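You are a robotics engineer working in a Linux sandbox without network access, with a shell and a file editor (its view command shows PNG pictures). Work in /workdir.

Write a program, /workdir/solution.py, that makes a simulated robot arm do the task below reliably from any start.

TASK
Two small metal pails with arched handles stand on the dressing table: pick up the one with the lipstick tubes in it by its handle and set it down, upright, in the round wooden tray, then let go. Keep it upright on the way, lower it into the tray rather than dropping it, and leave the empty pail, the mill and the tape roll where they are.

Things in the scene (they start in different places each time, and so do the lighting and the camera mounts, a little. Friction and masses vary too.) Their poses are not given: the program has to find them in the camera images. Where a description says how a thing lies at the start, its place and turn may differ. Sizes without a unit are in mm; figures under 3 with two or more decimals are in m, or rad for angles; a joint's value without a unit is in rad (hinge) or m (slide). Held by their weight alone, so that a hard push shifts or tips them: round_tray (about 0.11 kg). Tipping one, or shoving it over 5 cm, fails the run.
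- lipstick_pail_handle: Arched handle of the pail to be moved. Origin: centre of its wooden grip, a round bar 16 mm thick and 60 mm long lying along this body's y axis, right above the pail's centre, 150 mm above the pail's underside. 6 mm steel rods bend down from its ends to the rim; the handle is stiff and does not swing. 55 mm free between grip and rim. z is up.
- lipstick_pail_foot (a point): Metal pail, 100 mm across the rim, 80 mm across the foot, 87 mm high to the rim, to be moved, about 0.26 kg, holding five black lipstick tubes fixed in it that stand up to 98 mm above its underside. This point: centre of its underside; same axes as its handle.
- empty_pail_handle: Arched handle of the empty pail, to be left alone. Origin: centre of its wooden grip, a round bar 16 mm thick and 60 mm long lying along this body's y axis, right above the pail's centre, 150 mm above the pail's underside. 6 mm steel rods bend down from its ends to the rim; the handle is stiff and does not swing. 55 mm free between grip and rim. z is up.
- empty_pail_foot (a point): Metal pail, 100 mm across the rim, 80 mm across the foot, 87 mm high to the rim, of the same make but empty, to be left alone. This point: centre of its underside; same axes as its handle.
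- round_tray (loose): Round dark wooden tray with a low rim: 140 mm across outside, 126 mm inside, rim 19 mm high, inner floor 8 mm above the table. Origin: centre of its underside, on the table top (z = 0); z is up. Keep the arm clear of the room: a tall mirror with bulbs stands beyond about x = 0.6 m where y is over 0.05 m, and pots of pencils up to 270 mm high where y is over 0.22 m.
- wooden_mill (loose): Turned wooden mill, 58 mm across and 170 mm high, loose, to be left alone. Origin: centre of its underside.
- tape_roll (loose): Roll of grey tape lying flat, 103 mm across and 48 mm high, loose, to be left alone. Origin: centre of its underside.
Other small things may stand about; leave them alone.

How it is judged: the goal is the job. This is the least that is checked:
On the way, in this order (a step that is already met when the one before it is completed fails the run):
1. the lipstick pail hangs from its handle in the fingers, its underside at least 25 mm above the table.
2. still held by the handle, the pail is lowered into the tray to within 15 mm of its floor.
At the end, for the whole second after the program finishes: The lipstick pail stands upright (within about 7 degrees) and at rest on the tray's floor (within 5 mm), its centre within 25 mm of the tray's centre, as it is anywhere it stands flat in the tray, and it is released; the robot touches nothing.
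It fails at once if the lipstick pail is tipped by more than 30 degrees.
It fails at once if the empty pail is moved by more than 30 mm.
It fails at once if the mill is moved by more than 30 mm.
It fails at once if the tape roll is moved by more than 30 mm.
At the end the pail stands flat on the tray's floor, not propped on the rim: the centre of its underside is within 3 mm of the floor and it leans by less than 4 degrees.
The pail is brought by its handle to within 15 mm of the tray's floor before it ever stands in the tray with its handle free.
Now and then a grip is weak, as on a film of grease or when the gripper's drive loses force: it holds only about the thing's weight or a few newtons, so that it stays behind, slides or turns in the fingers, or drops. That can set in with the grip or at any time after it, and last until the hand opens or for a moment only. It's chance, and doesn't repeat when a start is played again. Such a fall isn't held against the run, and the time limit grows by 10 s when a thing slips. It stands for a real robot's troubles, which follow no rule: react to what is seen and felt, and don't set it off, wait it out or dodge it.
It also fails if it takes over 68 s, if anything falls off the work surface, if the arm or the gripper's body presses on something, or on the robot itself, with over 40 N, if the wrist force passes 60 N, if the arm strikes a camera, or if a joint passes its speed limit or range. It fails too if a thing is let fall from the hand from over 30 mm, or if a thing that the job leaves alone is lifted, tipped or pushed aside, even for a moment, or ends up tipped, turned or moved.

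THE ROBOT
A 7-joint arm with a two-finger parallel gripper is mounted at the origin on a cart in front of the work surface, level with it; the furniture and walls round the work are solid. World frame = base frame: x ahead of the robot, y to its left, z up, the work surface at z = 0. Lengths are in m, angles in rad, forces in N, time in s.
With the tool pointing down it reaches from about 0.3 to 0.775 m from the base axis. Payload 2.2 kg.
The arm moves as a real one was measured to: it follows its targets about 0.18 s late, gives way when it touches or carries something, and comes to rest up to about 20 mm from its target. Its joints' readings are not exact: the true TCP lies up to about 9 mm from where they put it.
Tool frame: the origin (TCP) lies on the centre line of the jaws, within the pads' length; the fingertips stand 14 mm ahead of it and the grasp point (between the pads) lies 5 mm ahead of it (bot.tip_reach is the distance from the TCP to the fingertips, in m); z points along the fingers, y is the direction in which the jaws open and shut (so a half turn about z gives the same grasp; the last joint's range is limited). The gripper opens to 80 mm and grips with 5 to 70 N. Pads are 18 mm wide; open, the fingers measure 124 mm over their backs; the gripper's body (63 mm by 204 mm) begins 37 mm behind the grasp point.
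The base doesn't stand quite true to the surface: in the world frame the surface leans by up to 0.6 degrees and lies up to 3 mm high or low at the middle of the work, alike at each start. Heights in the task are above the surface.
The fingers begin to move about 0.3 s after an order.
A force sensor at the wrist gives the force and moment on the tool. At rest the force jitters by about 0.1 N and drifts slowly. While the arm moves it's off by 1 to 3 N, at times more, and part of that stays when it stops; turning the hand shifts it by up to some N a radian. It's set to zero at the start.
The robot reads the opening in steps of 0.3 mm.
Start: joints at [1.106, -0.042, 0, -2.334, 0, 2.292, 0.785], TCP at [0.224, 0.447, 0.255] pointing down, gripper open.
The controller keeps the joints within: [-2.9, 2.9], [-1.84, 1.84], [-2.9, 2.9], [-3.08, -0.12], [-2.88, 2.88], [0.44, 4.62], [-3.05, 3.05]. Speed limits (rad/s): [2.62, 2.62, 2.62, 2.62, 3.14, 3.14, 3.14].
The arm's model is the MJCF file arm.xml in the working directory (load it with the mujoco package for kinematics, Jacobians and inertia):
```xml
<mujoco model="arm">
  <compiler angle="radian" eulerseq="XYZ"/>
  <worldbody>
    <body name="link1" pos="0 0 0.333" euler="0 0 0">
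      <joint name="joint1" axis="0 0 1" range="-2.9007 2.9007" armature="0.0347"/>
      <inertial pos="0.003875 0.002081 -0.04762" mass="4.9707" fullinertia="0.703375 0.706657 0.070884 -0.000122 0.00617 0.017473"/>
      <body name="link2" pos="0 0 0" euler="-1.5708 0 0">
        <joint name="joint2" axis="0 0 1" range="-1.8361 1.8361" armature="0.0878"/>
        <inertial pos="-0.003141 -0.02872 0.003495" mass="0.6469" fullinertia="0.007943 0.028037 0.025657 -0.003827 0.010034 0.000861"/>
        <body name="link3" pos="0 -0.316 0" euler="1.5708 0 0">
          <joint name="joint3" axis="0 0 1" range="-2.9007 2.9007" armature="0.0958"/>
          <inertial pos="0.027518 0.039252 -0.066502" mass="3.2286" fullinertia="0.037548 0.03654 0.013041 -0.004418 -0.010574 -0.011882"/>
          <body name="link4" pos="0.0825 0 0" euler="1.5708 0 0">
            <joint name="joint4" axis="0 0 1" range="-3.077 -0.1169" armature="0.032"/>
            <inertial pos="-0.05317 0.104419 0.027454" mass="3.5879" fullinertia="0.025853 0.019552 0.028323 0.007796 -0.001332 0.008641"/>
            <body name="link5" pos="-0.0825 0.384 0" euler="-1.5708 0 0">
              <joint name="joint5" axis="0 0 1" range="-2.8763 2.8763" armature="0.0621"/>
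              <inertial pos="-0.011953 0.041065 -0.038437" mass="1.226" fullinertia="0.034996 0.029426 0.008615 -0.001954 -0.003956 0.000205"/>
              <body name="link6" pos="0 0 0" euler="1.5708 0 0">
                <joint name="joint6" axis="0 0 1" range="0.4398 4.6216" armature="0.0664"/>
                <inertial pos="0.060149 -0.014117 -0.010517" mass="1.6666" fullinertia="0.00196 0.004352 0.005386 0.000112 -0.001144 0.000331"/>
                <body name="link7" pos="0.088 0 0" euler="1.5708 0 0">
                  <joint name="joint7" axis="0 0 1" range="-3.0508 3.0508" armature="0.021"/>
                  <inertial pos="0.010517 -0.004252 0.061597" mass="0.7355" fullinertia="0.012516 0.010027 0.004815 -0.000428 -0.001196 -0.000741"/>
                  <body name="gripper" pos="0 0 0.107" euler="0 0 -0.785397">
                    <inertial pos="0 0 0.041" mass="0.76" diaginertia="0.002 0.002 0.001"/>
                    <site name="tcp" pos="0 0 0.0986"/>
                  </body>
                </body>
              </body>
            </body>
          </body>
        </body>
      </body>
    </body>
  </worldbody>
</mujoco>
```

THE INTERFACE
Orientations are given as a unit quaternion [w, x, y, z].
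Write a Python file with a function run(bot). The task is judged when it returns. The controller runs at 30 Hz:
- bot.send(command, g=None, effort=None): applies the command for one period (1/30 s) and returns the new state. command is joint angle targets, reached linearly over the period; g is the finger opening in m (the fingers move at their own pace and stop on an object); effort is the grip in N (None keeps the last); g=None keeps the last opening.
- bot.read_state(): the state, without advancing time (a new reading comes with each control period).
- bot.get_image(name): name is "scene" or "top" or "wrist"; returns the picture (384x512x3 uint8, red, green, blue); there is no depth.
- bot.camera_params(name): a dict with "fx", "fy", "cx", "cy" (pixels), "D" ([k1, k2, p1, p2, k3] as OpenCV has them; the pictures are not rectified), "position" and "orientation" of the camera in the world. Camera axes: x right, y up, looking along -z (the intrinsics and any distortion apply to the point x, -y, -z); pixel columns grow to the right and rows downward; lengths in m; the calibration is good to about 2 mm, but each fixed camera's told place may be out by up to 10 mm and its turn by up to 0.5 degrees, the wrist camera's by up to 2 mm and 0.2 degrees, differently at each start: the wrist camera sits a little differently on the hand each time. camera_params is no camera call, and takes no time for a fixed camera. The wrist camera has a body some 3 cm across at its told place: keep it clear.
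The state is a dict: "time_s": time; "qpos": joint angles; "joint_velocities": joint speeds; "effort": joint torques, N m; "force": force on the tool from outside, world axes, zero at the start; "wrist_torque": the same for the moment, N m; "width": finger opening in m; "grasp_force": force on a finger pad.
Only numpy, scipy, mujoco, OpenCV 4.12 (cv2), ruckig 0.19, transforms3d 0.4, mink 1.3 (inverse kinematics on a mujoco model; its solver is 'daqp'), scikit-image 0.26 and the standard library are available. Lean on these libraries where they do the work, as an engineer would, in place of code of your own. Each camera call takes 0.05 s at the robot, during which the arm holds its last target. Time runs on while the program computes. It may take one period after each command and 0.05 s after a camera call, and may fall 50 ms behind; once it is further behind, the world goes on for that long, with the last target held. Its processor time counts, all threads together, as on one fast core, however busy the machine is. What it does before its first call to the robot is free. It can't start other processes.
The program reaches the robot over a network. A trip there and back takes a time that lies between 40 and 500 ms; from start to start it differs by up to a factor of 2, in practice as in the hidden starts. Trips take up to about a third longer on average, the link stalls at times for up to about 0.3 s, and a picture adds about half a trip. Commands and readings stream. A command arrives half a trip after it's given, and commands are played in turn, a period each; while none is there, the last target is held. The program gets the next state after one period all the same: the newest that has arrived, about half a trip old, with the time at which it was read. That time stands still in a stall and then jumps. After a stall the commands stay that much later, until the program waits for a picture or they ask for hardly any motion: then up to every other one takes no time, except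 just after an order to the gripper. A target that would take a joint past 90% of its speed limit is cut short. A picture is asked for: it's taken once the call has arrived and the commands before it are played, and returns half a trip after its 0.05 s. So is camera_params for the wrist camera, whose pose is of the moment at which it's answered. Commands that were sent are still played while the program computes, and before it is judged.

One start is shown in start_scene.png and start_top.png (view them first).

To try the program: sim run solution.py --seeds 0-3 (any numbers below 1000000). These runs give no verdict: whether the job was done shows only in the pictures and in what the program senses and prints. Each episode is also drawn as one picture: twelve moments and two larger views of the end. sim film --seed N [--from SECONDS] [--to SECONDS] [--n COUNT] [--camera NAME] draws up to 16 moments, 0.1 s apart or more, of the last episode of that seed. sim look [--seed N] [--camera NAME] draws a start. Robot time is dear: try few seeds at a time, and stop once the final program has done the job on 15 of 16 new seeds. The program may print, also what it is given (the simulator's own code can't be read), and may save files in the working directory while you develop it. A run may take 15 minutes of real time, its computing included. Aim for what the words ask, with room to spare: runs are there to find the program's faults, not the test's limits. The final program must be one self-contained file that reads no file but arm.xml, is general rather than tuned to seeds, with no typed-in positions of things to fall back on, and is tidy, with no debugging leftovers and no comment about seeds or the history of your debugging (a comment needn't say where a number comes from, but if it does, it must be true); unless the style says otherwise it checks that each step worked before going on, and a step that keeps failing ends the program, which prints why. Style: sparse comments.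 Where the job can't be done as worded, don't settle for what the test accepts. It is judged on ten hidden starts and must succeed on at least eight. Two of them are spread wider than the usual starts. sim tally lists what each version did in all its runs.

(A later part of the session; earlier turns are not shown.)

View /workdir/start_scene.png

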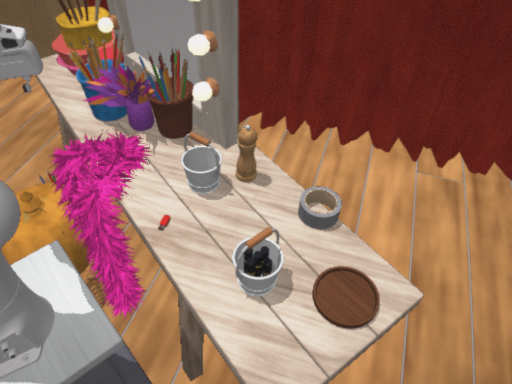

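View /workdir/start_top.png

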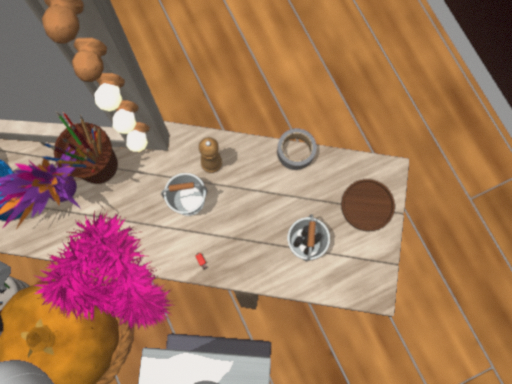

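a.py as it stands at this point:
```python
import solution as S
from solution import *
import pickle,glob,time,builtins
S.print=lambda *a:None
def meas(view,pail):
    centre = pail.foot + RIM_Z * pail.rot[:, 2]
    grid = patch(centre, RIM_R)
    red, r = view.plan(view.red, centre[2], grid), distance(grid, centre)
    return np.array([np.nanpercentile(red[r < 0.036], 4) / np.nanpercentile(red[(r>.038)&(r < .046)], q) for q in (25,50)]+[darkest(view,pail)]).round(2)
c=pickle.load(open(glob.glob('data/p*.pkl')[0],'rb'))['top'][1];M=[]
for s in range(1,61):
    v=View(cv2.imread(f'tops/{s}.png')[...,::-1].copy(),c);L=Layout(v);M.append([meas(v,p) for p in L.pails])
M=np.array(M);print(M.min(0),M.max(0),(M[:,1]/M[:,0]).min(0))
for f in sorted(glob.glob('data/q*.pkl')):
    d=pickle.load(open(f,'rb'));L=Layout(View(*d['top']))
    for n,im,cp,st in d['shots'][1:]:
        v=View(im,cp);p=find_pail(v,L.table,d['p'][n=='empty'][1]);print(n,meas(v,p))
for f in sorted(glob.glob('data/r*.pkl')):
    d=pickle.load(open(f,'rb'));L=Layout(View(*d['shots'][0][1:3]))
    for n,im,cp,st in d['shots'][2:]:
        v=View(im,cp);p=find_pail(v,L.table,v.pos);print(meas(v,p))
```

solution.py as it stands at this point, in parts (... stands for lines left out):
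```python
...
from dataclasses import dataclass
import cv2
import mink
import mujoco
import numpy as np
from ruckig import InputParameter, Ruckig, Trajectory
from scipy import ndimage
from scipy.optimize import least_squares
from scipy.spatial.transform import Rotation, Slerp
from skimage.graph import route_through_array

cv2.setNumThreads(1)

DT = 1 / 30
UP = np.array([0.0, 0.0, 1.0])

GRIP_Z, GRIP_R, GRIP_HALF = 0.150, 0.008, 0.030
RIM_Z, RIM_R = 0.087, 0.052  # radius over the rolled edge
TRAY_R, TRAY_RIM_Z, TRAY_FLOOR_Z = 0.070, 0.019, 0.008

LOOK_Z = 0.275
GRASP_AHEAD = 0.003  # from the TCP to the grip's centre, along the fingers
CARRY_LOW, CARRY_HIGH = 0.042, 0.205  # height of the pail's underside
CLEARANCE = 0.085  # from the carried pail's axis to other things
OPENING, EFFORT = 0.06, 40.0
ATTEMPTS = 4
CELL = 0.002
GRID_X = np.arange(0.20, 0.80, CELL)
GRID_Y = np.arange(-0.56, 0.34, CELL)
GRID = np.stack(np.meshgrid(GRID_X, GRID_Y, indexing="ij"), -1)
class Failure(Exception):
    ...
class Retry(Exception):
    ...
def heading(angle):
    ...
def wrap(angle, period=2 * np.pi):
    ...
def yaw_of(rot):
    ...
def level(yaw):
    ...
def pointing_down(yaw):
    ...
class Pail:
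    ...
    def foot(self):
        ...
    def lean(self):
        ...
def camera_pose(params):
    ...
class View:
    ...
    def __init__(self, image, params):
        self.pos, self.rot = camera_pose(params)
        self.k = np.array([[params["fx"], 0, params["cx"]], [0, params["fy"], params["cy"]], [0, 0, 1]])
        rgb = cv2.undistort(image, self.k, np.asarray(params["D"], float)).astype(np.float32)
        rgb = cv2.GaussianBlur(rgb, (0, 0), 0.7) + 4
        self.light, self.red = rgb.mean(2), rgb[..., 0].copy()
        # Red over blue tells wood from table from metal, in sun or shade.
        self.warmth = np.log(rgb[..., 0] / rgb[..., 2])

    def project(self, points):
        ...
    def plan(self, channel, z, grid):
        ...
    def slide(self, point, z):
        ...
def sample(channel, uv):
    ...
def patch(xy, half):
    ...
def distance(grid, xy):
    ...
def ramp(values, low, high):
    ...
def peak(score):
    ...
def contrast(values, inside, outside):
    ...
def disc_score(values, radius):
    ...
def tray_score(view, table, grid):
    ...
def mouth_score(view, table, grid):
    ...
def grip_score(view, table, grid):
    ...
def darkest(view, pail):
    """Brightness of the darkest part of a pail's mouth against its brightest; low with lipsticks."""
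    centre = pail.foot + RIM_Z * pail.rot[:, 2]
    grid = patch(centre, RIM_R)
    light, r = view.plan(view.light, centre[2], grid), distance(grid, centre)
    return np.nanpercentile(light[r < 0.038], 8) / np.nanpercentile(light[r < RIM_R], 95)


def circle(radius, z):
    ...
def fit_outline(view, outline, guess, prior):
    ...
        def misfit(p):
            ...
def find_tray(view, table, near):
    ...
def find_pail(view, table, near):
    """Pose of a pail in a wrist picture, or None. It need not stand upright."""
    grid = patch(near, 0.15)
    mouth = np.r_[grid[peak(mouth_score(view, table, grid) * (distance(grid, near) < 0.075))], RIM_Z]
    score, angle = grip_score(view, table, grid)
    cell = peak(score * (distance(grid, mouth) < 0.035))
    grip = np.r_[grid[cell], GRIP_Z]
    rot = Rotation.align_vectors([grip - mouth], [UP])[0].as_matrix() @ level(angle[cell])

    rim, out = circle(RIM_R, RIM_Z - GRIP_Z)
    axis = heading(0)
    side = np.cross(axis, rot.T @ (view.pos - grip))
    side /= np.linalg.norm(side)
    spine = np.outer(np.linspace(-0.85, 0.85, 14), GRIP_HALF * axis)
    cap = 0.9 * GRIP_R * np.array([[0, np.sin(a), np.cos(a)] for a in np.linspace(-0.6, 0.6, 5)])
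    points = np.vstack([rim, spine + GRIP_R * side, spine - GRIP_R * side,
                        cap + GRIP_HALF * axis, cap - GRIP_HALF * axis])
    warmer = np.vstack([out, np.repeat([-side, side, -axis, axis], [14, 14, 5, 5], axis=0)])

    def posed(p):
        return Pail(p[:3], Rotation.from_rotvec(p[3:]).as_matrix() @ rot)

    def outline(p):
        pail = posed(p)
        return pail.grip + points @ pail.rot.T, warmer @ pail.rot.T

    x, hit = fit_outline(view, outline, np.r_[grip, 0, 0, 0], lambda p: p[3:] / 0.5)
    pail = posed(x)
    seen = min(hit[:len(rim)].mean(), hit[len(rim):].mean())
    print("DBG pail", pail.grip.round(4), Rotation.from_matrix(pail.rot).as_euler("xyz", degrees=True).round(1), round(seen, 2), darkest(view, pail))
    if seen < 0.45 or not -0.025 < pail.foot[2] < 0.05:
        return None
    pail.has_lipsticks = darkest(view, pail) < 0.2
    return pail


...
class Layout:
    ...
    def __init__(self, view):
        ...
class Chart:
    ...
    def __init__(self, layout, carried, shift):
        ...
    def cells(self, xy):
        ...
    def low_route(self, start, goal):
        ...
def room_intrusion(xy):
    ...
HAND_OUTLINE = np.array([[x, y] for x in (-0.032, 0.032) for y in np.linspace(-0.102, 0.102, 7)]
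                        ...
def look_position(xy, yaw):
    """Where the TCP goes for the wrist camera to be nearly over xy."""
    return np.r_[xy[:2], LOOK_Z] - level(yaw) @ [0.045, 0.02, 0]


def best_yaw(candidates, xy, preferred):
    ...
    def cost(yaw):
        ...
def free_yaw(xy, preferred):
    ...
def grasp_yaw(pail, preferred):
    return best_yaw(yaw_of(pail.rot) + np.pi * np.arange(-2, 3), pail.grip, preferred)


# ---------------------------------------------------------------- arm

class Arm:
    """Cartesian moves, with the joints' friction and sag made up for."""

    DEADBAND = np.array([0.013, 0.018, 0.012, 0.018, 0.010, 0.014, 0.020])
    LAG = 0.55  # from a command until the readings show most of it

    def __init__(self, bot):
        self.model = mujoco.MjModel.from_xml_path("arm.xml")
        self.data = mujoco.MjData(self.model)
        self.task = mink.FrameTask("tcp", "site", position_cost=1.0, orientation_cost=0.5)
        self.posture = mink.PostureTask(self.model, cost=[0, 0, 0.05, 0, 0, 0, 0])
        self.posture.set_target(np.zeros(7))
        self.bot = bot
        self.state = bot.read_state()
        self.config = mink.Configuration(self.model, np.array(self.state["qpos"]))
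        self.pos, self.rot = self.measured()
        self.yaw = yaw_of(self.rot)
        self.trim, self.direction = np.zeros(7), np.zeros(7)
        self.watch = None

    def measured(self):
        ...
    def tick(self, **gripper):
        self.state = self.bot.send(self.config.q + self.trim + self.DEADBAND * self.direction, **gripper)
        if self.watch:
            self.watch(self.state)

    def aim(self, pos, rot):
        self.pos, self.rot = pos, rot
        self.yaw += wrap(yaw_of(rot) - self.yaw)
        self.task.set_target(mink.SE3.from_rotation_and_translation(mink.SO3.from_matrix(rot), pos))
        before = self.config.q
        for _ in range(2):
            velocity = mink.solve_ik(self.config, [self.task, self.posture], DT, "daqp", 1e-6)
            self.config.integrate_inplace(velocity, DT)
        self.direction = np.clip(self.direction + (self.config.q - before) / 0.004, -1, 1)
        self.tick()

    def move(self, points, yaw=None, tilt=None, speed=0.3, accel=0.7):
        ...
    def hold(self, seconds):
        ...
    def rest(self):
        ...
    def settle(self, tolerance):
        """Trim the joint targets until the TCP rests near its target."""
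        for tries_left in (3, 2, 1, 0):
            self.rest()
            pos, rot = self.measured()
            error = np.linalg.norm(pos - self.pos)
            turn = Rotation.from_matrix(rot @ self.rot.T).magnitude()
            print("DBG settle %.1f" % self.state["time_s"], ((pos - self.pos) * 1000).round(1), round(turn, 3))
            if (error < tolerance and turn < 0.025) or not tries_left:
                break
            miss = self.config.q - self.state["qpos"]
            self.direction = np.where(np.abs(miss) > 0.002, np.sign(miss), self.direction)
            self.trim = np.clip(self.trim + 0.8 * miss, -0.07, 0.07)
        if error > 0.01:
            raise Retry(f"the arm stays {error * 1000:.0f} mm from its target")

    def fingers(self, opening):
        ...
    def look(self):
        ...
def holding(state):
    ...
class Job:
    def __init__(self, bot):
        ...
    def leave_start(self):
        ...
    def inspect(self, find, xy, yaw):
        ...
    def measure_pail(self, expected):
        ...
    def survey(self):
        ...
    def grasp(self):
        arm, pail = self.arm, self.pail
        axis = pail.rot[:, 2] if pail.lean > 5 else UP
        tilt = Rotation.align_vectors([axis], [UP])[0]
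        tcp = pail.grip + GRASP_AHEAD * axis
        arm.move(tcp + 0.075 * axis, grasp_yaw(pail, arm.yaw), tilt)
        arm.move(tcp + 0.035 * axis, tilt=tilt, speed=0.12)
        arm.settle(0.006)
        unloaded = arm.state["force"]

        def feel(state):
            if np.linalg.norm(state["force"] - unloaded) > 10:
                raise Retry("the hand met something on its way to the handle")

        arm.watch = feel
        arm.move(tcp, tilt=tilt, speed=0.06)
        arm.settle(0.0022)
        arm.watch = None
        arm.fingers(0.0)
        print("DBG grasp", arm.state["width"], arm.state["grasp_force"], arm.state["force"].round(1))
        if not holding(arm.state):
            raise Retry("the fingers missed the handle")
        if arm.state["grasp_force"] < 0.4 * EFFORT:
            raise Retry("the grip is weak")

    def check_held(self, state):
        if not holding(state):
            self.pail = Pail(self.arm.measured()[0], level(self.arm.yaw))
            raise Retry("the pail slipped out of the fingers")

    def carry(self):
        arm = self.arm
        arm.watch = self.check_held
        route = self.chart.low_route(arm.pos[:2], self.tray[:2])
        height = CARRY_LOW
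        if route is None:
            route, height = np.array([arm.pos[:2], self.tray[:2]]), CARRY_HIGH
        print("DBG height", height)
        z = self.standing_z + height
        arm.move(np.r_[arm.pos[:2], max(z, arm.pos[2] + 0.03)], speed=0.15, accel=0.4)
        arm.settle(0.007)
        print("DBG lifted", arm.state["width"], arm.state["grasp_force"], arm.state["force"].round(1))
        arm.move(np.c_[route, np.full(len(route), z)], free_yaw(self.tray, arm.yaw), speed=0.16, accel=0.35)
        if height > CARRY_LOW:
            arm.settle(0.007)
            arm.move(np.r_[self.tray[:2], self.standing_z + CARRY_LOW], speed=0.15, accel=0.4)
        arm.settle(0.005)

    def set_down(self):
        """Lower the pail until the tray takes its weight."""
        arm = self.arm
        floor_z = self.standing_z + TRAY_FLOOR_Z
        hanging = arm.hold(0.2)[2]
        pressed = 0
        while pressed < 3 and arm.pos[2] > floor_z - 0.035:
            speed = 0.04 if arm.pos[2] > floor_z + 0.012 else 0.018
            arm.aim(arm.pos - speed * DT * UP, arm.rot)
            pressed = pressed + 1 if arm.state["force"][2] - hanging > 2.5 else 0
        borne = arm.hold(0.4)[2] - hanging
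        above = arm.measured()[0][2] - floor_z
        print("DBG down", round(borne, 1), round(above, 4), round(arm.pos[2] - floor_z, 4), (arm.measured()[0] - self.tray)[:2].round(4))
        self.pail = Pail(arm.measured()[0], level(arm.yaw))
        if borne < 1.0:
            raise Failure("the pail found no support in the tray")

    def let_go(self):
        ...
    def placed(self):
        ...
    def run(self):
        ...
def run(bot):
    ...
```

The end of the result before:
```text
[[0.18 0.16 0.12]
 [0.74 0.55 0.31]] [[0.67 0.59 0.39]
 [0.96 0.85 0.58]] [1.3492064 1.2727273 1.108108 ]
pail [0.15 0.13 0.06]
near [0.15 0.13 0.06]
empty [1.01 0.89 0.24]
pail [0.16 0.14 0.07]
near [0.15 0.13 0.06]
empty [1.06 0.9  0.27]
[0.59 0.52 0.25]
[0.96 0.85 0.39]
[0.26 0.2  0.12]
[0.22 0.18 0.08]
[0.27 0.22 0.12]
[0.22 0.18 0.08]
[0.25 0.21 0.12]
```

```bash
cd /workdir; cat > ed.py <<'E'
s=open('solution.py').read()
def rep(a,b):
    global s
    assert s.count(a)==1,a
    s=s.replace(a,b)
def save(): open('solution.py','w').write(s)
E
python - <<'E'
exec(open('ed.py').read())
rep("self.light, self.red = rgb.mean(2), rgb[..., 0].copy()","self.red = rgb[..., 0].copy()")
rep("against its brightest; low with lipsticks","against its inner wall; low with lipsticks")
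rep('''    light, r = view.plan(view.light, centre[2], grid), distance(grid, centre)
    return np.nanpercentile(light[r < 0.038], 8) / np.nanpercentile(light[r < RIM_R], 95)
''','''    red, r = view.plan(view.red, centre[2], grid), distance(grid, centre)
    return np.nanpercentile(red[r < 0.036], 4) / np.nanpercentile(red[(r > 0.038) & (r < 0.046)], 25)
''')
rep("darkest(view, pail) < 0.2","darkest(view, pail) < 0.76")
rep("level(yaw) @ [0.045, 0.02, 0]","0.045 * heading(yaw)")
rep("DEADBAND = np.array([0.013, 0.018, 0.012, 0.018, 0.010, 0.014, 0.020])","FRICTION = np.array([0.005, 0.007, 0.004, 0.006, 0.004, 0.007, 0.015])  # lead against friction, rad")
rep("self.trim, self.direction = np.zeros(7), np.zeros(7)","self.trim, self.lead = np.zeros(7), np.zeros(7)")
rep("self.DEADBAND * self.direction","self.lead")
rep("self.direction = np.clip(self.direction + (self.config.q - before) / 0.004, -1, 1)","self.lead = np.clip(self.lead + self.config.q - before, -self.FRICTION, self.FRICTION)")
rep('''        for tries_left in (3, 2, 1, 0):
''','''        last_miss = np.zeros(7)
        for tries_left in (4, 3, 2, 1, 0):
''')
rep('''            self.direction = np.where(np.abs(miss) > 0.002, np.sign(miss), self.direction)
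            self.trim = np.clip(self.trim + 0.8 * miss, -0.07, 0.07)
''','''            stuck = (np.abs(miss) > 0.003) & (np.abs(miss - last_miss) < 0.3 * np.abs(last_miss))
            last_miss = miss
            step = 0.9 * miss + 0.006 * np.sign(miss) * stuck
            for _ in range(6):
                lead = np.clip(self.lead + step / 6, -self.FRICTION, self.FRICTION)
                self.trim = np.clip(self.trim + step / 6 - (lead - self.lead), -0.07, 0.07)
                self.lead = lead
                self.tick()
''')
rep("LAG = 0.55","LAG = 0.45")
rep('''        arm.move(tcp + 0.075 * axis, grasp_yaw(pail, arm.yaw), tilt)
        arm.move(tcp + 0.035 * axis, tilt=tilt, speed=0.12)
''','''        arm.move(tcp + 0.075 * axis, grasp_yaw(pail, arm.yaw), tilt, accel=0.4)
        arm.move(tcp + 0.035 * axis, tilt=tilt, speed=0.06, accel=0.2)
''')
rep("arm.move(tcp, tilt=tilt, speed=0.06)","arm.move(tcp, tilt=tilt, speed=0.05, accel=0.15)")
save()
E
(cat solution.py; echo "INHAND=True"; cat harness.txt) > dev.py; sim run dev.py --seeds 1,2
```

```text
seed 1: ran (28.46 s, 0.33 s of it while the program computed)
  peaks (forces smoothed over 0.04 s; joint_speed as a share of its limit): {'wrist_N': 3.73, 'joint_speed': 0.55}
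  printed:
    DBG tray [ 0.4881  0.1164 -0.0052] 1.0
    DBG pail [ 0.574  -0.0732  0.154 ] [ -0.6   1.4 142.2] 0.93 0.55937195
    DBG settle 10.0 [-2.8 -0.1 -8.7] 0.021
    DBG settle 10.8 [-0.  -0.4 -7.2] 0.005
    DBG settle 11.6 [ 2.7 -0.5  3.9] 0.014
    DBG settle 13.4 [ 0.2 -0.1  2.1] 0.003
    DBG grasp 0.014976 39.9998829793185 [-1.2  0.3  0.4]
    DBG height 0.042
    DBG settle 16.0 [ 3.8 -0.6  3.6] 0.029
    DBG settle 16.7 [-1.2  0.1  1.4] 0.004
    DBG lifted 0.014976 40.00017668120563 [-0.8  0.4 -2.8]
    DBG settle 19.3 [ 1.4  3.1 -2.3] 0.028
    DBG settle 20.2 [-0.   0.4 -0.2] 0.003
    DBG down 5.7 0.0004 -0.0097 [-0.0047 -0.0008]
    DBG pail [0.4829 0.1175 0.1595] [-1.7  0.4 97.2] 0.89 0.5529295
    the pail stands 1 mm from the tray's centre and leans 1.7 degrees
    data/r1799214896116.pkl
seed 2: ran (35.06 s, 0.32 s of it while the program computed)
  peaks (forces smoothed over 0.04 s; joint_speed as a share of its limit): {'wrist_N': 4.12, 'joint_speed': 0.38}
  printed:
    DBG tray [ 5.403e-01 -3.212e-01 -1.000e-04] 1.0
    DBG pail [0.5441 0.0981 0.1526] [-1.1 -1.  28.9] 0.89 0.23900992
    DBG settle 11.4 [-2.6  0.4 -8.3] 0.019
    DBG settle 12.2 [-0.1  0.9 -7.2] 0.005
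    DBG settle 13.0 [2.7 1.4 3.5] 0.014
    DBG settle 14.8 [0.1 0.9 2.3] 0.003
    DBG settle 15.6 [-0.3  0.8  1.2] 0.001
    DBG grasp 0.014976 39.9998923111707 [-0.6 -0.   0.7]
    DBG height 0.205
    DBG settle 19.2 [0.7 1.  0.1] 0.024
    DBG lifted 0.014976 39.999846993014216 [-0.1 -0.2 -2.5]
    DBG settle 23.1 [-3.9  0.5 -5. ] 0.021
    DBG settle 25.3 [-2.2 -0.7 -7.3] 0.018
    DBG settle 26.1 [-1.3 -1.2 -4.9] 0.004
    DBG settle 26.8 [1.6 0.5 2.2] 0.01
    DBG down 5.3 0.0054 -0.0025 [0.0009 0.0018]
    DBG pail [ 0.5416 -0.3222  0.1651] [-1.7 -0.5 29. ] 0.92 0.26191086
    the pail stands 6 mm from the tray's centre and leans 1.8 degrees
    data/r1799214901039.pkl
seed 1 drawn, picture: /workdir/pics/film_7_1.png
seed 2 drawn, picture: /workdir/pics/film_7_2.png
2 run
```

View /workdir/pics/film_7_2.png

```bash
cd /workdir; cat > a.py <<'E'
from solution import *
import pickle,glob
np.set_printoptions(precision=4,suppress=True)
class B:
    def read_state(s): return dict(qpos=np.zeros(7))
A=Arm(B());o=[]
for f in sorted(glob.glob('data/r*.pkl'))[-2:]:
    d=pickle.load(open(f,'rb'));n,im,cp,st=d['shots'][3];v=View(im,cp);A.state=st;p,r=A.measured()
    I=cv2.resize(cv2.undistort(im,v.k,cp['D'])[...,::-1],None,fx=2,fy=2,interpolation=cv2.INTER_CUBIC)
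    P=np.vstack([circle(.052,.063+.003)[0]]+[circle(.008,z)[0][::3,[2,0,1]]+[0,0,.003] for z in(-.03,.03)])
    for u in v.project(p+P@r.T): cv2.circle(I,tuple((u*2+.5).round().astype(int).tolist()),1,(0,255,0),-1)
    o.append(I)
cv2.imwrite('m.png',np.hstack(o))
E
python a.py
```

View /workdir/m.png

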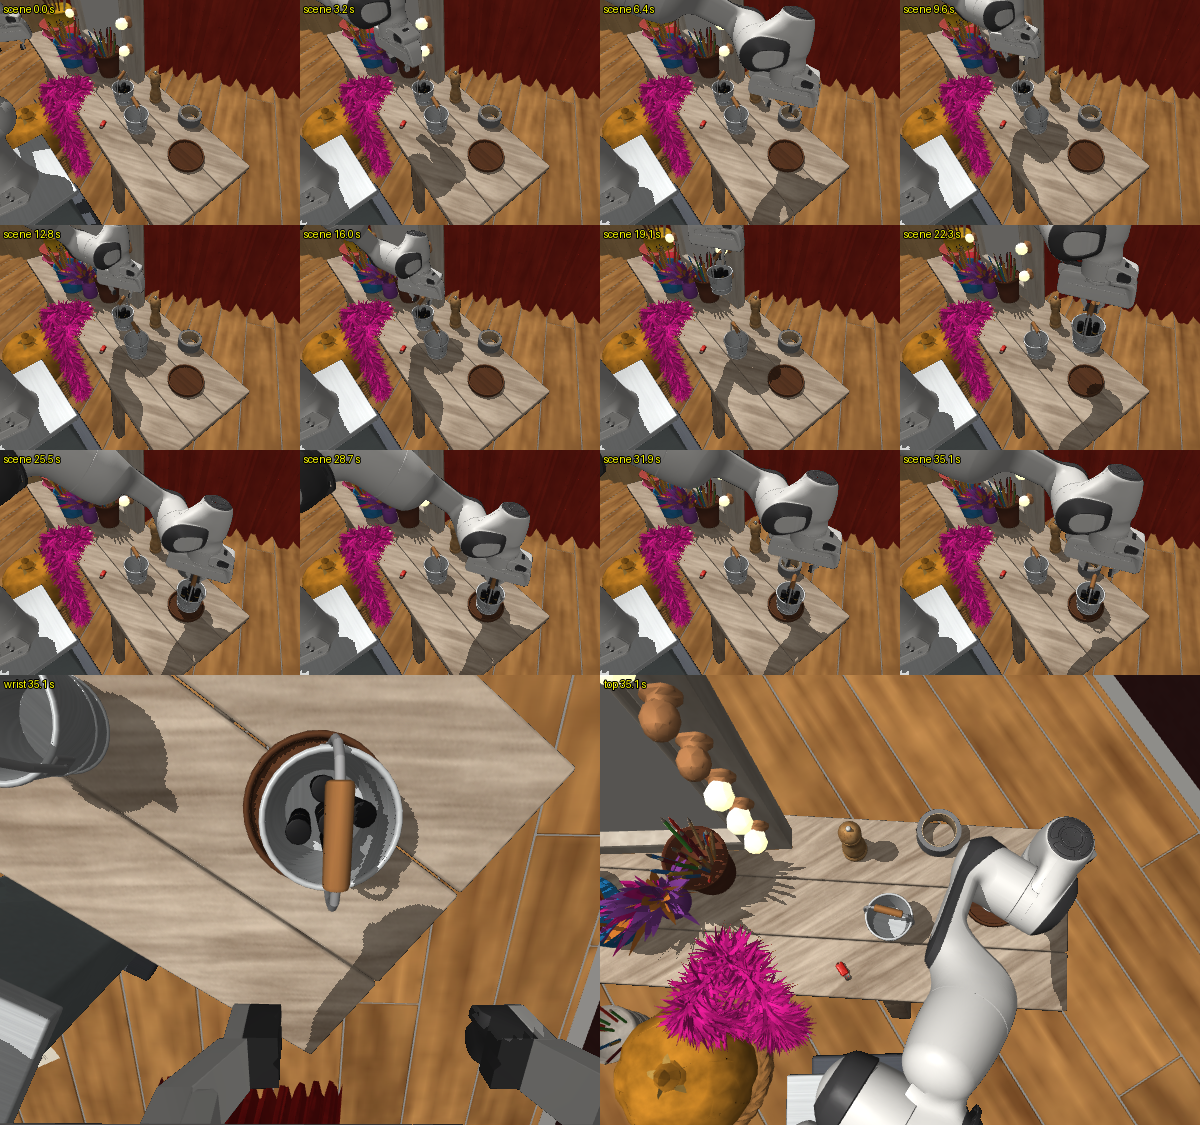

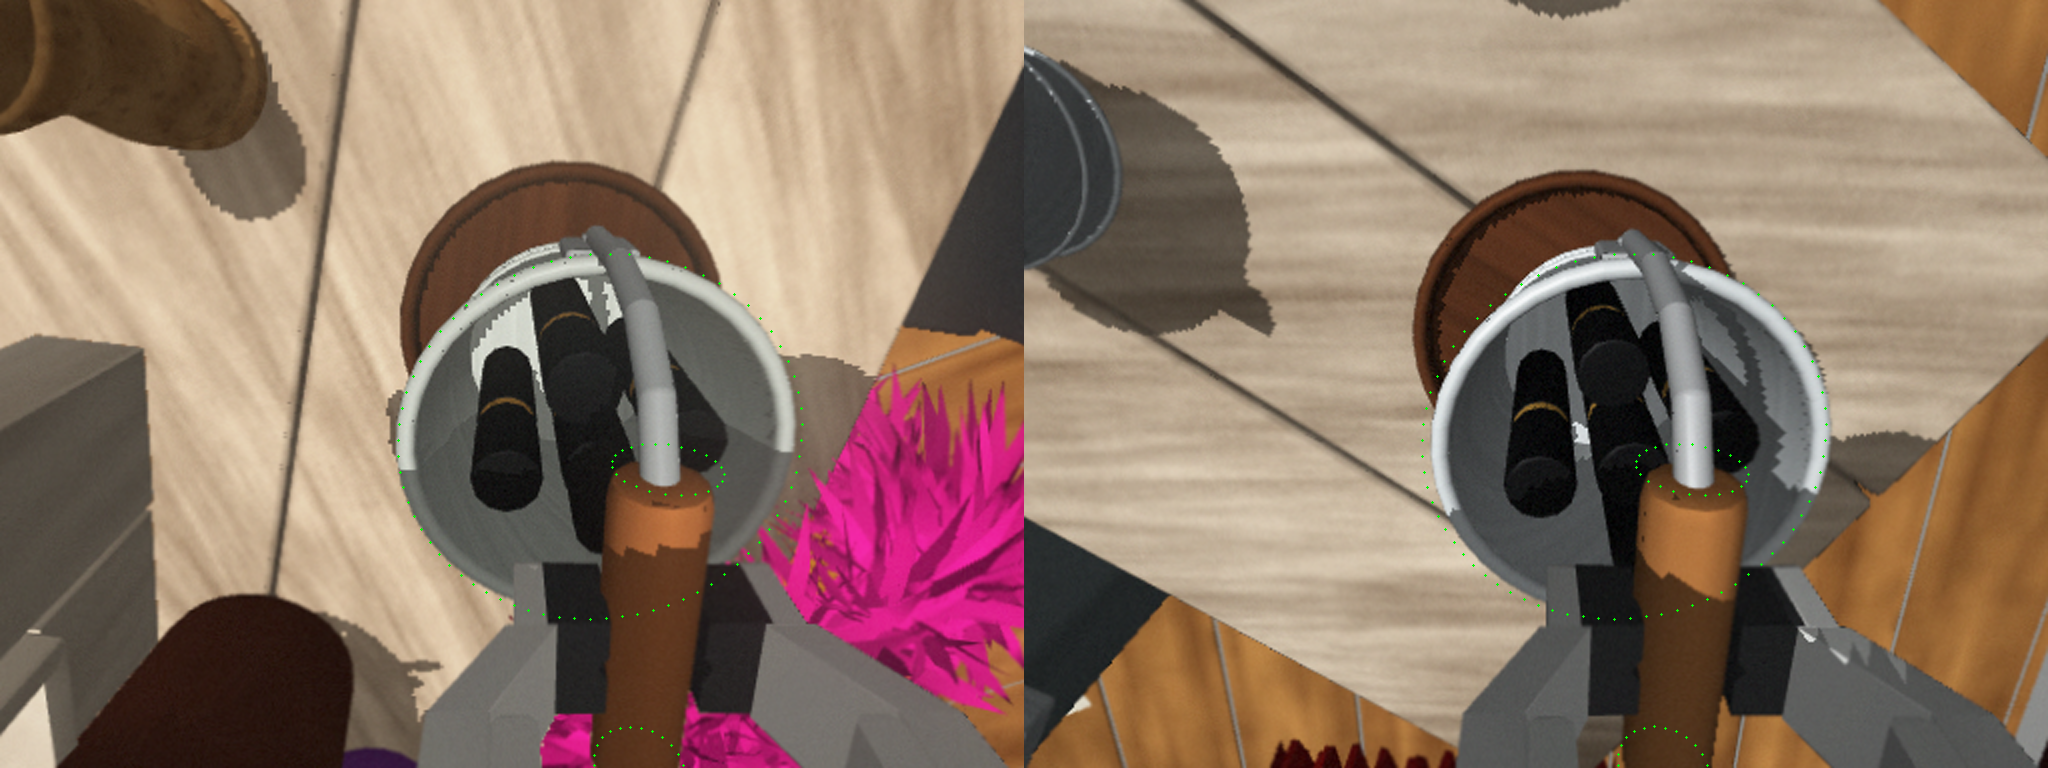

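```bash
cd /workdir; python - <<'E'
exec(open('ed.py').read())
rep("0.087, 0.052 ","0.087, 0.0525 ")
a=s.index("    def carry(self):");b=s.index("    def set_down")
s=s[:a]+'''    def carry(self):
        """Lift, then go round the other things just above the table, or else over them."""
        arm = self.arm
        low, high = self.standing_z + CARRY_LOW, self.standing_z + CARRY_HIGH
        start, goal = arm.pos[:2], self.tray[:2]
        arm.watch = self.check_held
        arm.move(np.r_[start, max(low, arm.pos[2] + 0.03)], speed=0.1, accel=0.3)
        arm.settle(0.007)
        print("DBG lifted", arm.state["width"], arm.state["grasp_force"], arm.state["force"].round(1))
        route = self.chart.low_route(start, goal)
        print("DBG low", route is not None)
        yaw = free_yaw(goal, arm.yaw)
        if route is None:
            arm.move(np.r_[start, high], speed=0.25, accel=0.6)
            arm.move(np.r_[goal, high], yaw, speed=0.28, accel=0.6)
            arm.move(np.r_[goal, low + 0.01], speed=0.2, accel=0.5)
        else:
            arm.move(np.c_[route, np.full(len(route), low)], yaw, speed=0.16, accel=0.35)
        arm.settle(0.007)

'''+s[b:]
save()
E
(cat solution.py; echo "INHAND=False"; cat harness.txt) > dev.py; sim run dev.py --seeds 53,41,30,18,35 | grep -v drawn
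```

```text
seed 53: ran (38.17 s, 0.35 s of it while the program computed)
  peaks (forces smoothed over 0.04 s; joint_speed as a share of its limit): {'wrist_N': 15.65, 'joint_speed': 0.38}
  printed:
    DBG tray [ 0.4894 -0.0868 -0.0048] 1.0
    DBG pail [0.5533 0.1518 0.1491] [ -1.    1.1 137.1] 0.94 0.49118656
    DBG settle 9.8 [-4.4 -0.6 -3.2] 0.014
    10.8 s: the hand met something on its way to the handle
    DBG pail [0.5527 0.1521 0.1489] [ -1.1   1.2 136.8] 0.88 0.39471793
    DBG settle 17.2 [-3.6  0.1 -3.3] 0.015
    18.2 s: the hand met something on its way to the handle
    DBG pail [0.5527 0.1521 0.1489] [ -1.1   1.2 136.9] 0.88 0.39021215
    DBG settle 24.7 [-3.6  0.1 -3.3] 0.015
    25.7 s: the hand met something on its way to the handle
    DBG pail [0.5527 0.1521 0.1489] [ -1.1   1.2 136.9] 0.88 0.39448133
    DBG settle 32.1 [-3.6  0.  -3.3] 0.015
    33.1 s: the hand met something on its way to the handle
    DBG pail [0.5527 0.1521 0.1489] [ -1.1   1.2 136.9] 0.88 0.3959339
    stopped: the pail isn't in the tray after 4 attempts
    data/r1799214980590.pkl
seed 41: ran (34.23 s, 0.34 s of it while the program computed)
  peaks (forces smoothed over 0.04 s; joint_speed as a share of its limit): {'wrist_N': 6.38, 'joint_speed': 0.38}
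  printed:
    DBG tray [ 0.5639 -0.3878  0.0027] 0.99
    DBG pail [0.6275 0.0599 0.1529] [-1.4 -0.4 47.2] 0.9 0.13645974
    DBG settle 11.7 [-2.3  2.  -9.6] 0.019
    DBG settle 12.5 [ 0.3  2.2 -6.5] 0.004
    DBG settle 13.3 [ 3.2 -2.6  4.1] 0.015
    DBG settle 15.1 [-0.3 -3.   0.9] 0.007
    DBG settle 15.8 [-0.3 -3.   1. ] 0.007
    DBG settle 16.6 [-1.9  2.7 -4.2] 0.007
    DBG settle 17.4 [-1.   2.8 -3.8] 0.003
    DBG settle 18.1 [ 1.2 -2.9  0.2] 0.01
    DBG grasp 0.014976 39.99999294988811 [-0.2 -0.1 -1.9]
    DBG settle 20.8 [ 2.2 -2.9 -2.6] 0.02
    DBG lifted 0.014976 39.99905032105744 [ 0.1  0.  -2.2]
    DBG low False
    DBG settle 26.3 [ -6.7  -5.6 -13.6] 0.028
    DBG settle 27.1 [ 0.2 -0.3 -3. ] 0.004
    DBG down 4.7 0.0047 0.0029 [-0.0016  0.0012]
    DBG pail [ 0.564  -0.3873  0.165 ] [-1.7  0.3 47.1] 0.92 0.30745932
    the pail stands 4 mm from the tray's centre and leans 1.7 degrees
    data/r1799214977093.pkl
seed 30: ran (33.02 s, 0.33 s of it while the program computed)
  peaks (forces smoothed over 0.04 s; joint_speed as a share of its limit): {'wrist_N': 4.56, 'joint_speed': 0.38}
  printed:
    DBG tray [ 5.130e-01 -3.717e-01 -1.000e-04] 1.0
    DBG pail [0.535  0.1719 0.1494] [ -0.8   1.3 151.1] 0.94 0.3153228
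    DBG settle 11.5 [-2.7 -0.5 -8.7] 0.022
    DBG settle 12.2 [ 0.1  0.4 -7.3] 0.005
    DBG settle 13.0 [3.2 0.  3.7] 0.014
    DBG settle 14.8 [ 0.3 -1.   2.3] 0.003
    DBG settle 15.6 [-0.1 -0.9  1.2] 0.001
    DBG grasp 0.014976 39.99985587783158 [ 0.4 -0.  -0.2]
    DBG settle 18.4 [3.4 0.4 1.2] 0.026
    DBG settle 19.1 [-1.2 -0.5 -0.9] 0.003
    DBG lifted 0.014976 39.99982503242791 [ 0.3 -0.1 -2.4]
    DBG low False
    DBG settle 24.9 [-4.4  1.  -7. ] 0.026
    DBG settle 25.7 [-0.5 -1.2 -3.7] 0.005
    DBG down 5.1 0.0069 -0.0001 [-0.0014  0.0004]
    DBG pail [ 0.5103 -0.3703  0.1629] [  0.2   1.9 150.8] 0.9 0.24271171
    the pail stands 2 mm from the tray's centre and leans 1.9 degrees
    data/r1799214977603.pkl
seed 18: ran (31.36 s, 0.34 s of it while the program computed)
  peaks (forces smoothed over 0.04 s; joint_speed as a share of its limit): {'wrist_N': 3.82, 'joint_speed': 0.38}
  printed:
    DBG tray [ 4.520e-01 -2.656e-01  3.000e-04] 1.0
    DBG pail [0.5726 0.0026 0.1532] [-0.6 -1.4  3.9] 0.88 0.16277036
    DBG settle 10.5 [-2.5  0.6 -8.6] 0.018
    DBG settle 11.3 [ 0.1 -0.2 -7.2] 0.005
    DBG settle 12.0 [ 2.9 -1.4  3.8] 0.015
    DBG settle 13.8 [ 0.2 -1.5  2.2] 0.004
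    DBG settle 14.6 [-0.1 -0.5  1.2] 0.001
    DBG grasp 0.014976 39.999291356652975 [0.1 0.3 0.4]
    DBG settle 17.3 [ 3.6 -0.2  1.8] 0.027
    DBG settle 18.1 [-1.2 -0.3 -0.4] 0.003
    DBG lifted 0.014976 39.99923857860267 [ 0.5  0.  -2.2]
    DBG low False
    DBG settle 22.9 [-3.6  3.5 -6.3] 0.029
    DBG settle 23.7 [ 0.5  1.1 -4.4] 0.006
    DBG down 5.1 0.0031 -0.0049 [0.0003 0.0014]
    DBG pail [ 0.452  -0.2664  0.1631] [-1.  -1.3  3.9] 0.9 0.18015291
    the pail stands 5 mm from the tray's centre and leans 1.7 degrees
    data/r1799214976751.pkl
seed 35: ran (32.54 s, 0.28 s of it while the program computed)
  peaks (forces smoothed over 0.04 s; joint_speed as a share of its limit): {'wrist_N': 4.05, 'joint_speed': 0.6}
  printed:
    DBG tray [ 0.583   0.0029 -0.0049] 1.0
    DBG pail [ 0.5948 -0.3553  0.1526] [ -0.4   1.8 106. ] 0.88 0.19500989
    DBG settle 10.1 [ -1.2   3.7 -10.7] 0.022
    DBG settle 10.8 [ 1.5  1.8 -6. ] 0.005
    DBG settle 11.6 [ 0.3 -2.4 -0.5] 0.007
    DBG settle 13.4 [-2.2 -0.3 -4.3] 0.009
    DBG settle 14.2 [-0.3  0.3 -3.8] 0.002
    DBG settle 14.9 [ 1.2 -0.7  1.8] 0.009
    DBG settle 15.7 [ 1.2 -0.6  1.8] 0.009
    DBG settle 16.5 [ 1.2 -0.6  1.8] 0.009
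    DBG grasp 0.014976 39.99126140959561 [ 0.3 -0.  -0.1]
    DBG settle 19.2 [ 0.  -0.1 -0.8] 0.012
    DBG lifted 0.014976 39.9910953361541 [ 0.2 -0.  -2.9]
    DBG low False
    DBG settle 24.3 [ -4.1   8.1 -12.1] 0.025
    DBG settle 25.0 [-0.6 -0.4 -4.3] 0.003
    DBG down 4.9 -0.0015 -0.0043 [-0.0031 -0.0004]
    DBG pail [0.5823 0.0047 0.1581] [-1.1  0.6 91.1] 0.92 0.2459984
    the pail stands 2 mm from the tray's centre and leans 1.2 degrees
    data/r1799215000478.pkl
5 run
```

```bash
cd /workdir; sim film --seed 53 --from 9 --to 11.5 --n 4 --camera top; cat > a.py <<'E'
from solution import *
import pickle,glob
np.set_printoptions(precision=4,suppress=True)
class B:
    def read_state(s): return dict(qpos=np.zeros(7))
A=Arm(B());o=[]
d=pickle.load(open('data/r1799214980590.pkl','rb'))
for q,k,s in d['log']:
    if 9.9<s['time_s']<11.6: A.state=s;p,r=A.measured();print('%.2f'%s['time_s'],p,'%.2f'%yaw_of(r),s['force'].round(1),s['wrist_torque'].round(2))
cv2.imwrite('m.png',cv2.resize(np.hstack([s[1][...,::-1] for s in d['shots'][:3]]),None,fx=1.3,fy=1.3))
E
python a.py; ls -t pics | head -3
```

View /workdir/m.png

```text
picture: /workdir/pics/part_0_53.png
9.91 [0.5488 0.1512 0.1838] -0.75 [-1.3  1.7  2.6] [0.42 0.11 0.18]
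9.93 [0.5488 0.1512 0.1838] -0.75 [-1.3  1.5  2.6] [0.43 0.11 0.18]
9.97 [0.5488 0.1512 0.1838] -0.75 [-1.4  1.6  2.7] [0.43 0.11 0.18]
10.01 [0.5489 0.1512 0.1838] -0.75 [-1.5  1.6  2.6] [0.43 0.11 0.18]
10.04 [0.5488 0.1512 0.1838] -0.75 [-1.4  1.6  2.7] [0.43 0.11 0.18]
10.07 [0.5489 0.1512 0.1838] -0.75 [-1.4  1.5  2.7] [0.43 0.12 0.18]
10.09 [0.5488 0.1512 0.1838] -0.75 [-1.5  1.6  2.7] [0.43 0.11 0.19]
10.14 [0.5489 0.1512 0.1838] -0.75 [-1.7  1.5  3. ] [0.43 0.14 0.19]
10.17 [0.5489 0.1512 0.1838] -0.75 [-1.8  1.6  3.3] [0.42 0.15 0.19]
10.20 [0.5489 0.1512 0.1838] -0.75 [-2.1  1.4  3.3] [0.43 0.19 0.2 ]
10.22 [0.5489 0.1512 0.1838] -0.75 [-2.3  1.3  3.6] [0.43 0.21 0.21]
10.25 [0.5489 0.1512 0.1838] -0.75 [-2.5  1.4  3.8] [0.42 0.23 0.21]
10.31 [0.5489 0.1512 0.1837] -0.75 [-3.   1.1  4.6] [0.43 0.28 0.23]
10.33 [0.549  0.1512 0.1836] -0.75 [-3.2  1.   5. ] [0.45 0.29 0.24]
10.37 [0.549  0.1513 0.1835] -0.75 [-3.2  1.   5.5] [0.49 0.28 0.25]
10.41 [0.5491 0.1514 0.1833] -0.75 [-3.2  1.2  6.3] [0.53 0.27 0.26]
10.44 [0.5492 0.1516 0.1831] -0.75 [-3.5  1.2  6.9] [0.58 0.26 0.28]
10.47 [0.5493 0.1517 0.183 ] -0.75 [-3.6  1.5  7.5] [0.61 0.26 0.29]
10.51 [0.5495 0.1521 0.1826] -0.75 [-3.9  2.   8.2] [0.69 0.25 0.32]
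10.53 [0.5496 0.1524 0.1823] -0.75 [-4.2  2.1  8.5] [0.73 0.25 0.33]
10.57 [0.5498 0.1528 0.1819] -0.75 [-4.4  2.2  9. ] [0.79 0.25 0.35]
10.59 [0.5498 0.1532 0.1815] -0.75 [-4.5  2.5  9.3] [0.85 0.25 0.36]
10.64 [0.55   0.154  0.1807] -0.75 [-4.7  2.4 10. ] [0.93 0.26 0.4 ]
10.68 [0.5501 0.1546 0.1802] -0.75 [-5.   2.7 10.6] [0.99 0.27 0.43]
10.70 [0.5501 0.1551 0.1797] -0.75 [-5.2  2.7 11.1] [1.04 0.27 0.45]
10.73 [0.5501 0.1557 0.1791] -0.75 [-5.7  2.9 11.4] [1.1  0.29 0.46]
10.77 [0.5501 0.1564 0.1785] -0.74 [-6.1  3.5 12.4] [1.15 0.3  0.49]
10.80 [0.5502 0.1571 0.1778] -0.74 [-6.   3.2 12.7] [1.21 0.32 0.52]
10.84 [0.5501 0.1579 0.177 ] -0.74 [-6.3  3.3 13.1] [1.26 0.32 0.54]
10.87 [0.5501 0.1583 0.1766] -0.74 [-6.5  3.6 13.4] [1.28 0.33 0.55]
10.90 [0.5501 0.1589 0.176 ] -0.74 [-6.4  3.6 13.4] [1.32 0.32 0.56]
10.93 [0.5501 0.1594 0.1754] -0.74 [-6.3  3.9 13.4] [1.37 0.32 0.59]
10.97 [0.5498 0.16   0.1744] -0.74 [-5.9  5.9  9.9] [1.49 0.5  0.73]
10.99 [0.5494 0.1602 0.1735] -0.74 [-5.9  5.9  7.7] [1.38 0.64 0.73]
11.03 [0.5482 0.1606 0.171 ] -0.74 [-6.5  5.9  7.6] [1.33 0.74 0.71]
11.07 [0.5462 0.1613 0.1666] -0.73 [-5.6  6.   5.8] [1.23 0.71 0.59]
11.10 [0.5455 0.1614 0.1641] -0.73 [-0.7  1.7  1.4] [0.34 0.11 0.11]
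11.13 [0.5448 0.1608 0.1605] -0.73 [-4.1  3.4  2.2] [0.68 0.55 0.39]
11.16 [0.5443 0.1604 0.1577] -0.73 [-4.2  3.   1.2] [0.63 0.55 0.37]
11.21 [0.5434 0.1599 0.1525] -0.74 [-3.8  3.   1.2] [0.61 0.49 0.36]
11.24 [0.543  0.1596 0.1496] -0.74 [-3.4  3.3  0.4] [0.59 0.47 0.36]
11.28 [0.5427 0.1594 0.1472] -0.74 [-3.5  3.   0.8] [0.59 0.45 0.36]
11.30 [0.5426 0.1594 0.1459] -0.74 [-3.5  3.2  1. ] [0.59 0.43 0.36]
11.34 [0.5424 0.1593 0.1442] -0.74 [-3.6  3.   0.7] [0.59 0.42 0.35]
11.38 [0.5423 0.1592 0.1435] -0.74 [-3.5  3.   0.7] [0.58 0.41 0.35]
11.41 [0.5423 0.1592 0.1432] -0.74 [-3.   3.2  0.3] [0.55 0.38 0.34]
11.43 [0.5422 0.1592 0.1432] -0.74 [-2.9  3.4 -0.3] [0.53 0.41 0.34]
11.44 [0.5422 0.1592 0.1432] -0.74 [-2.8  3.4 -0.4] [0.52 0.42 0.34]
11.44 [0.5422 0.1592 0.1432] -0.74 [-2.8  3.4 -0.4] [0.52 0.42 0.34]
11.44 [0.5422 0.1592 0.1432] -0.74 [-2.8  3.4 -0.4] [0.52 0.42 0.34]
11.56 [0.5422 0.1592 0.1432] -0.74 [-3.   3.2 -0.5] [0.5  0.45 0.35]
part_0_53.png
film_12_53.png
film_12_41.png
```

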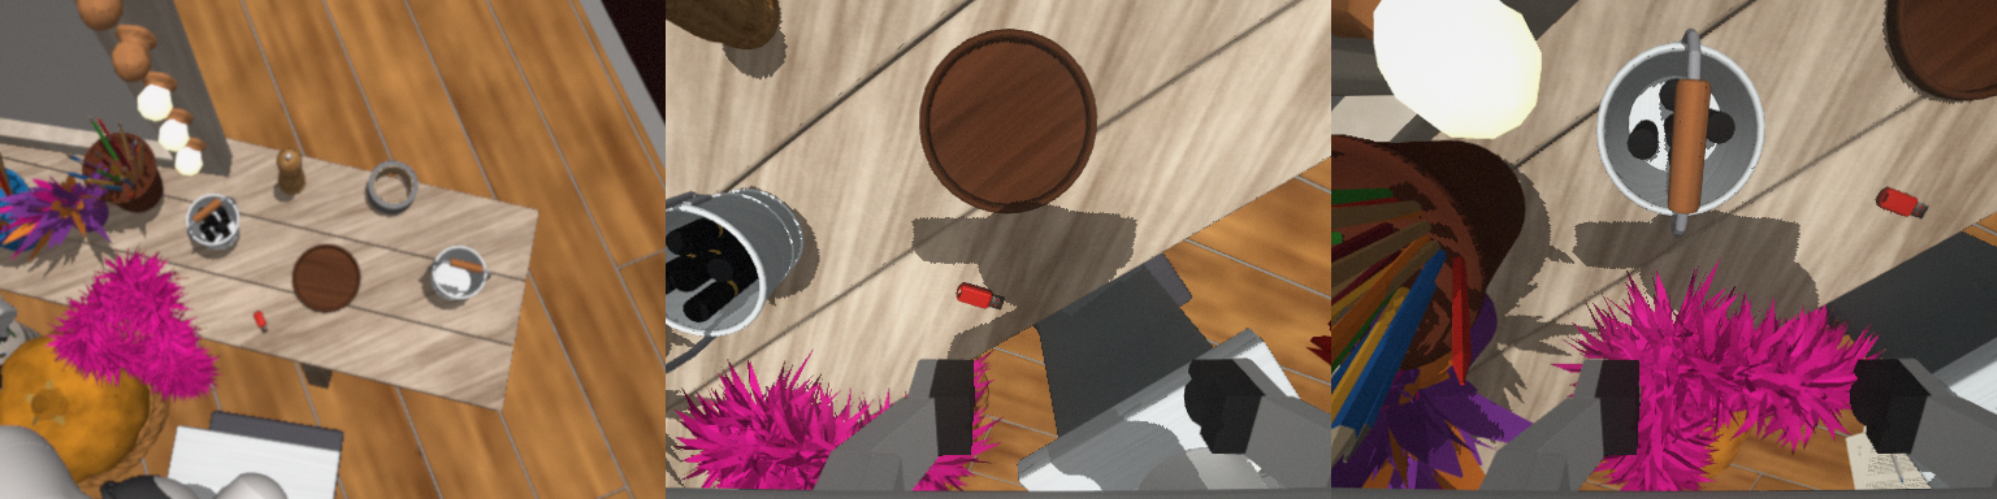

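View /workdir/pics/part_0_53.png

View /workdir/pics/film_12_53.png

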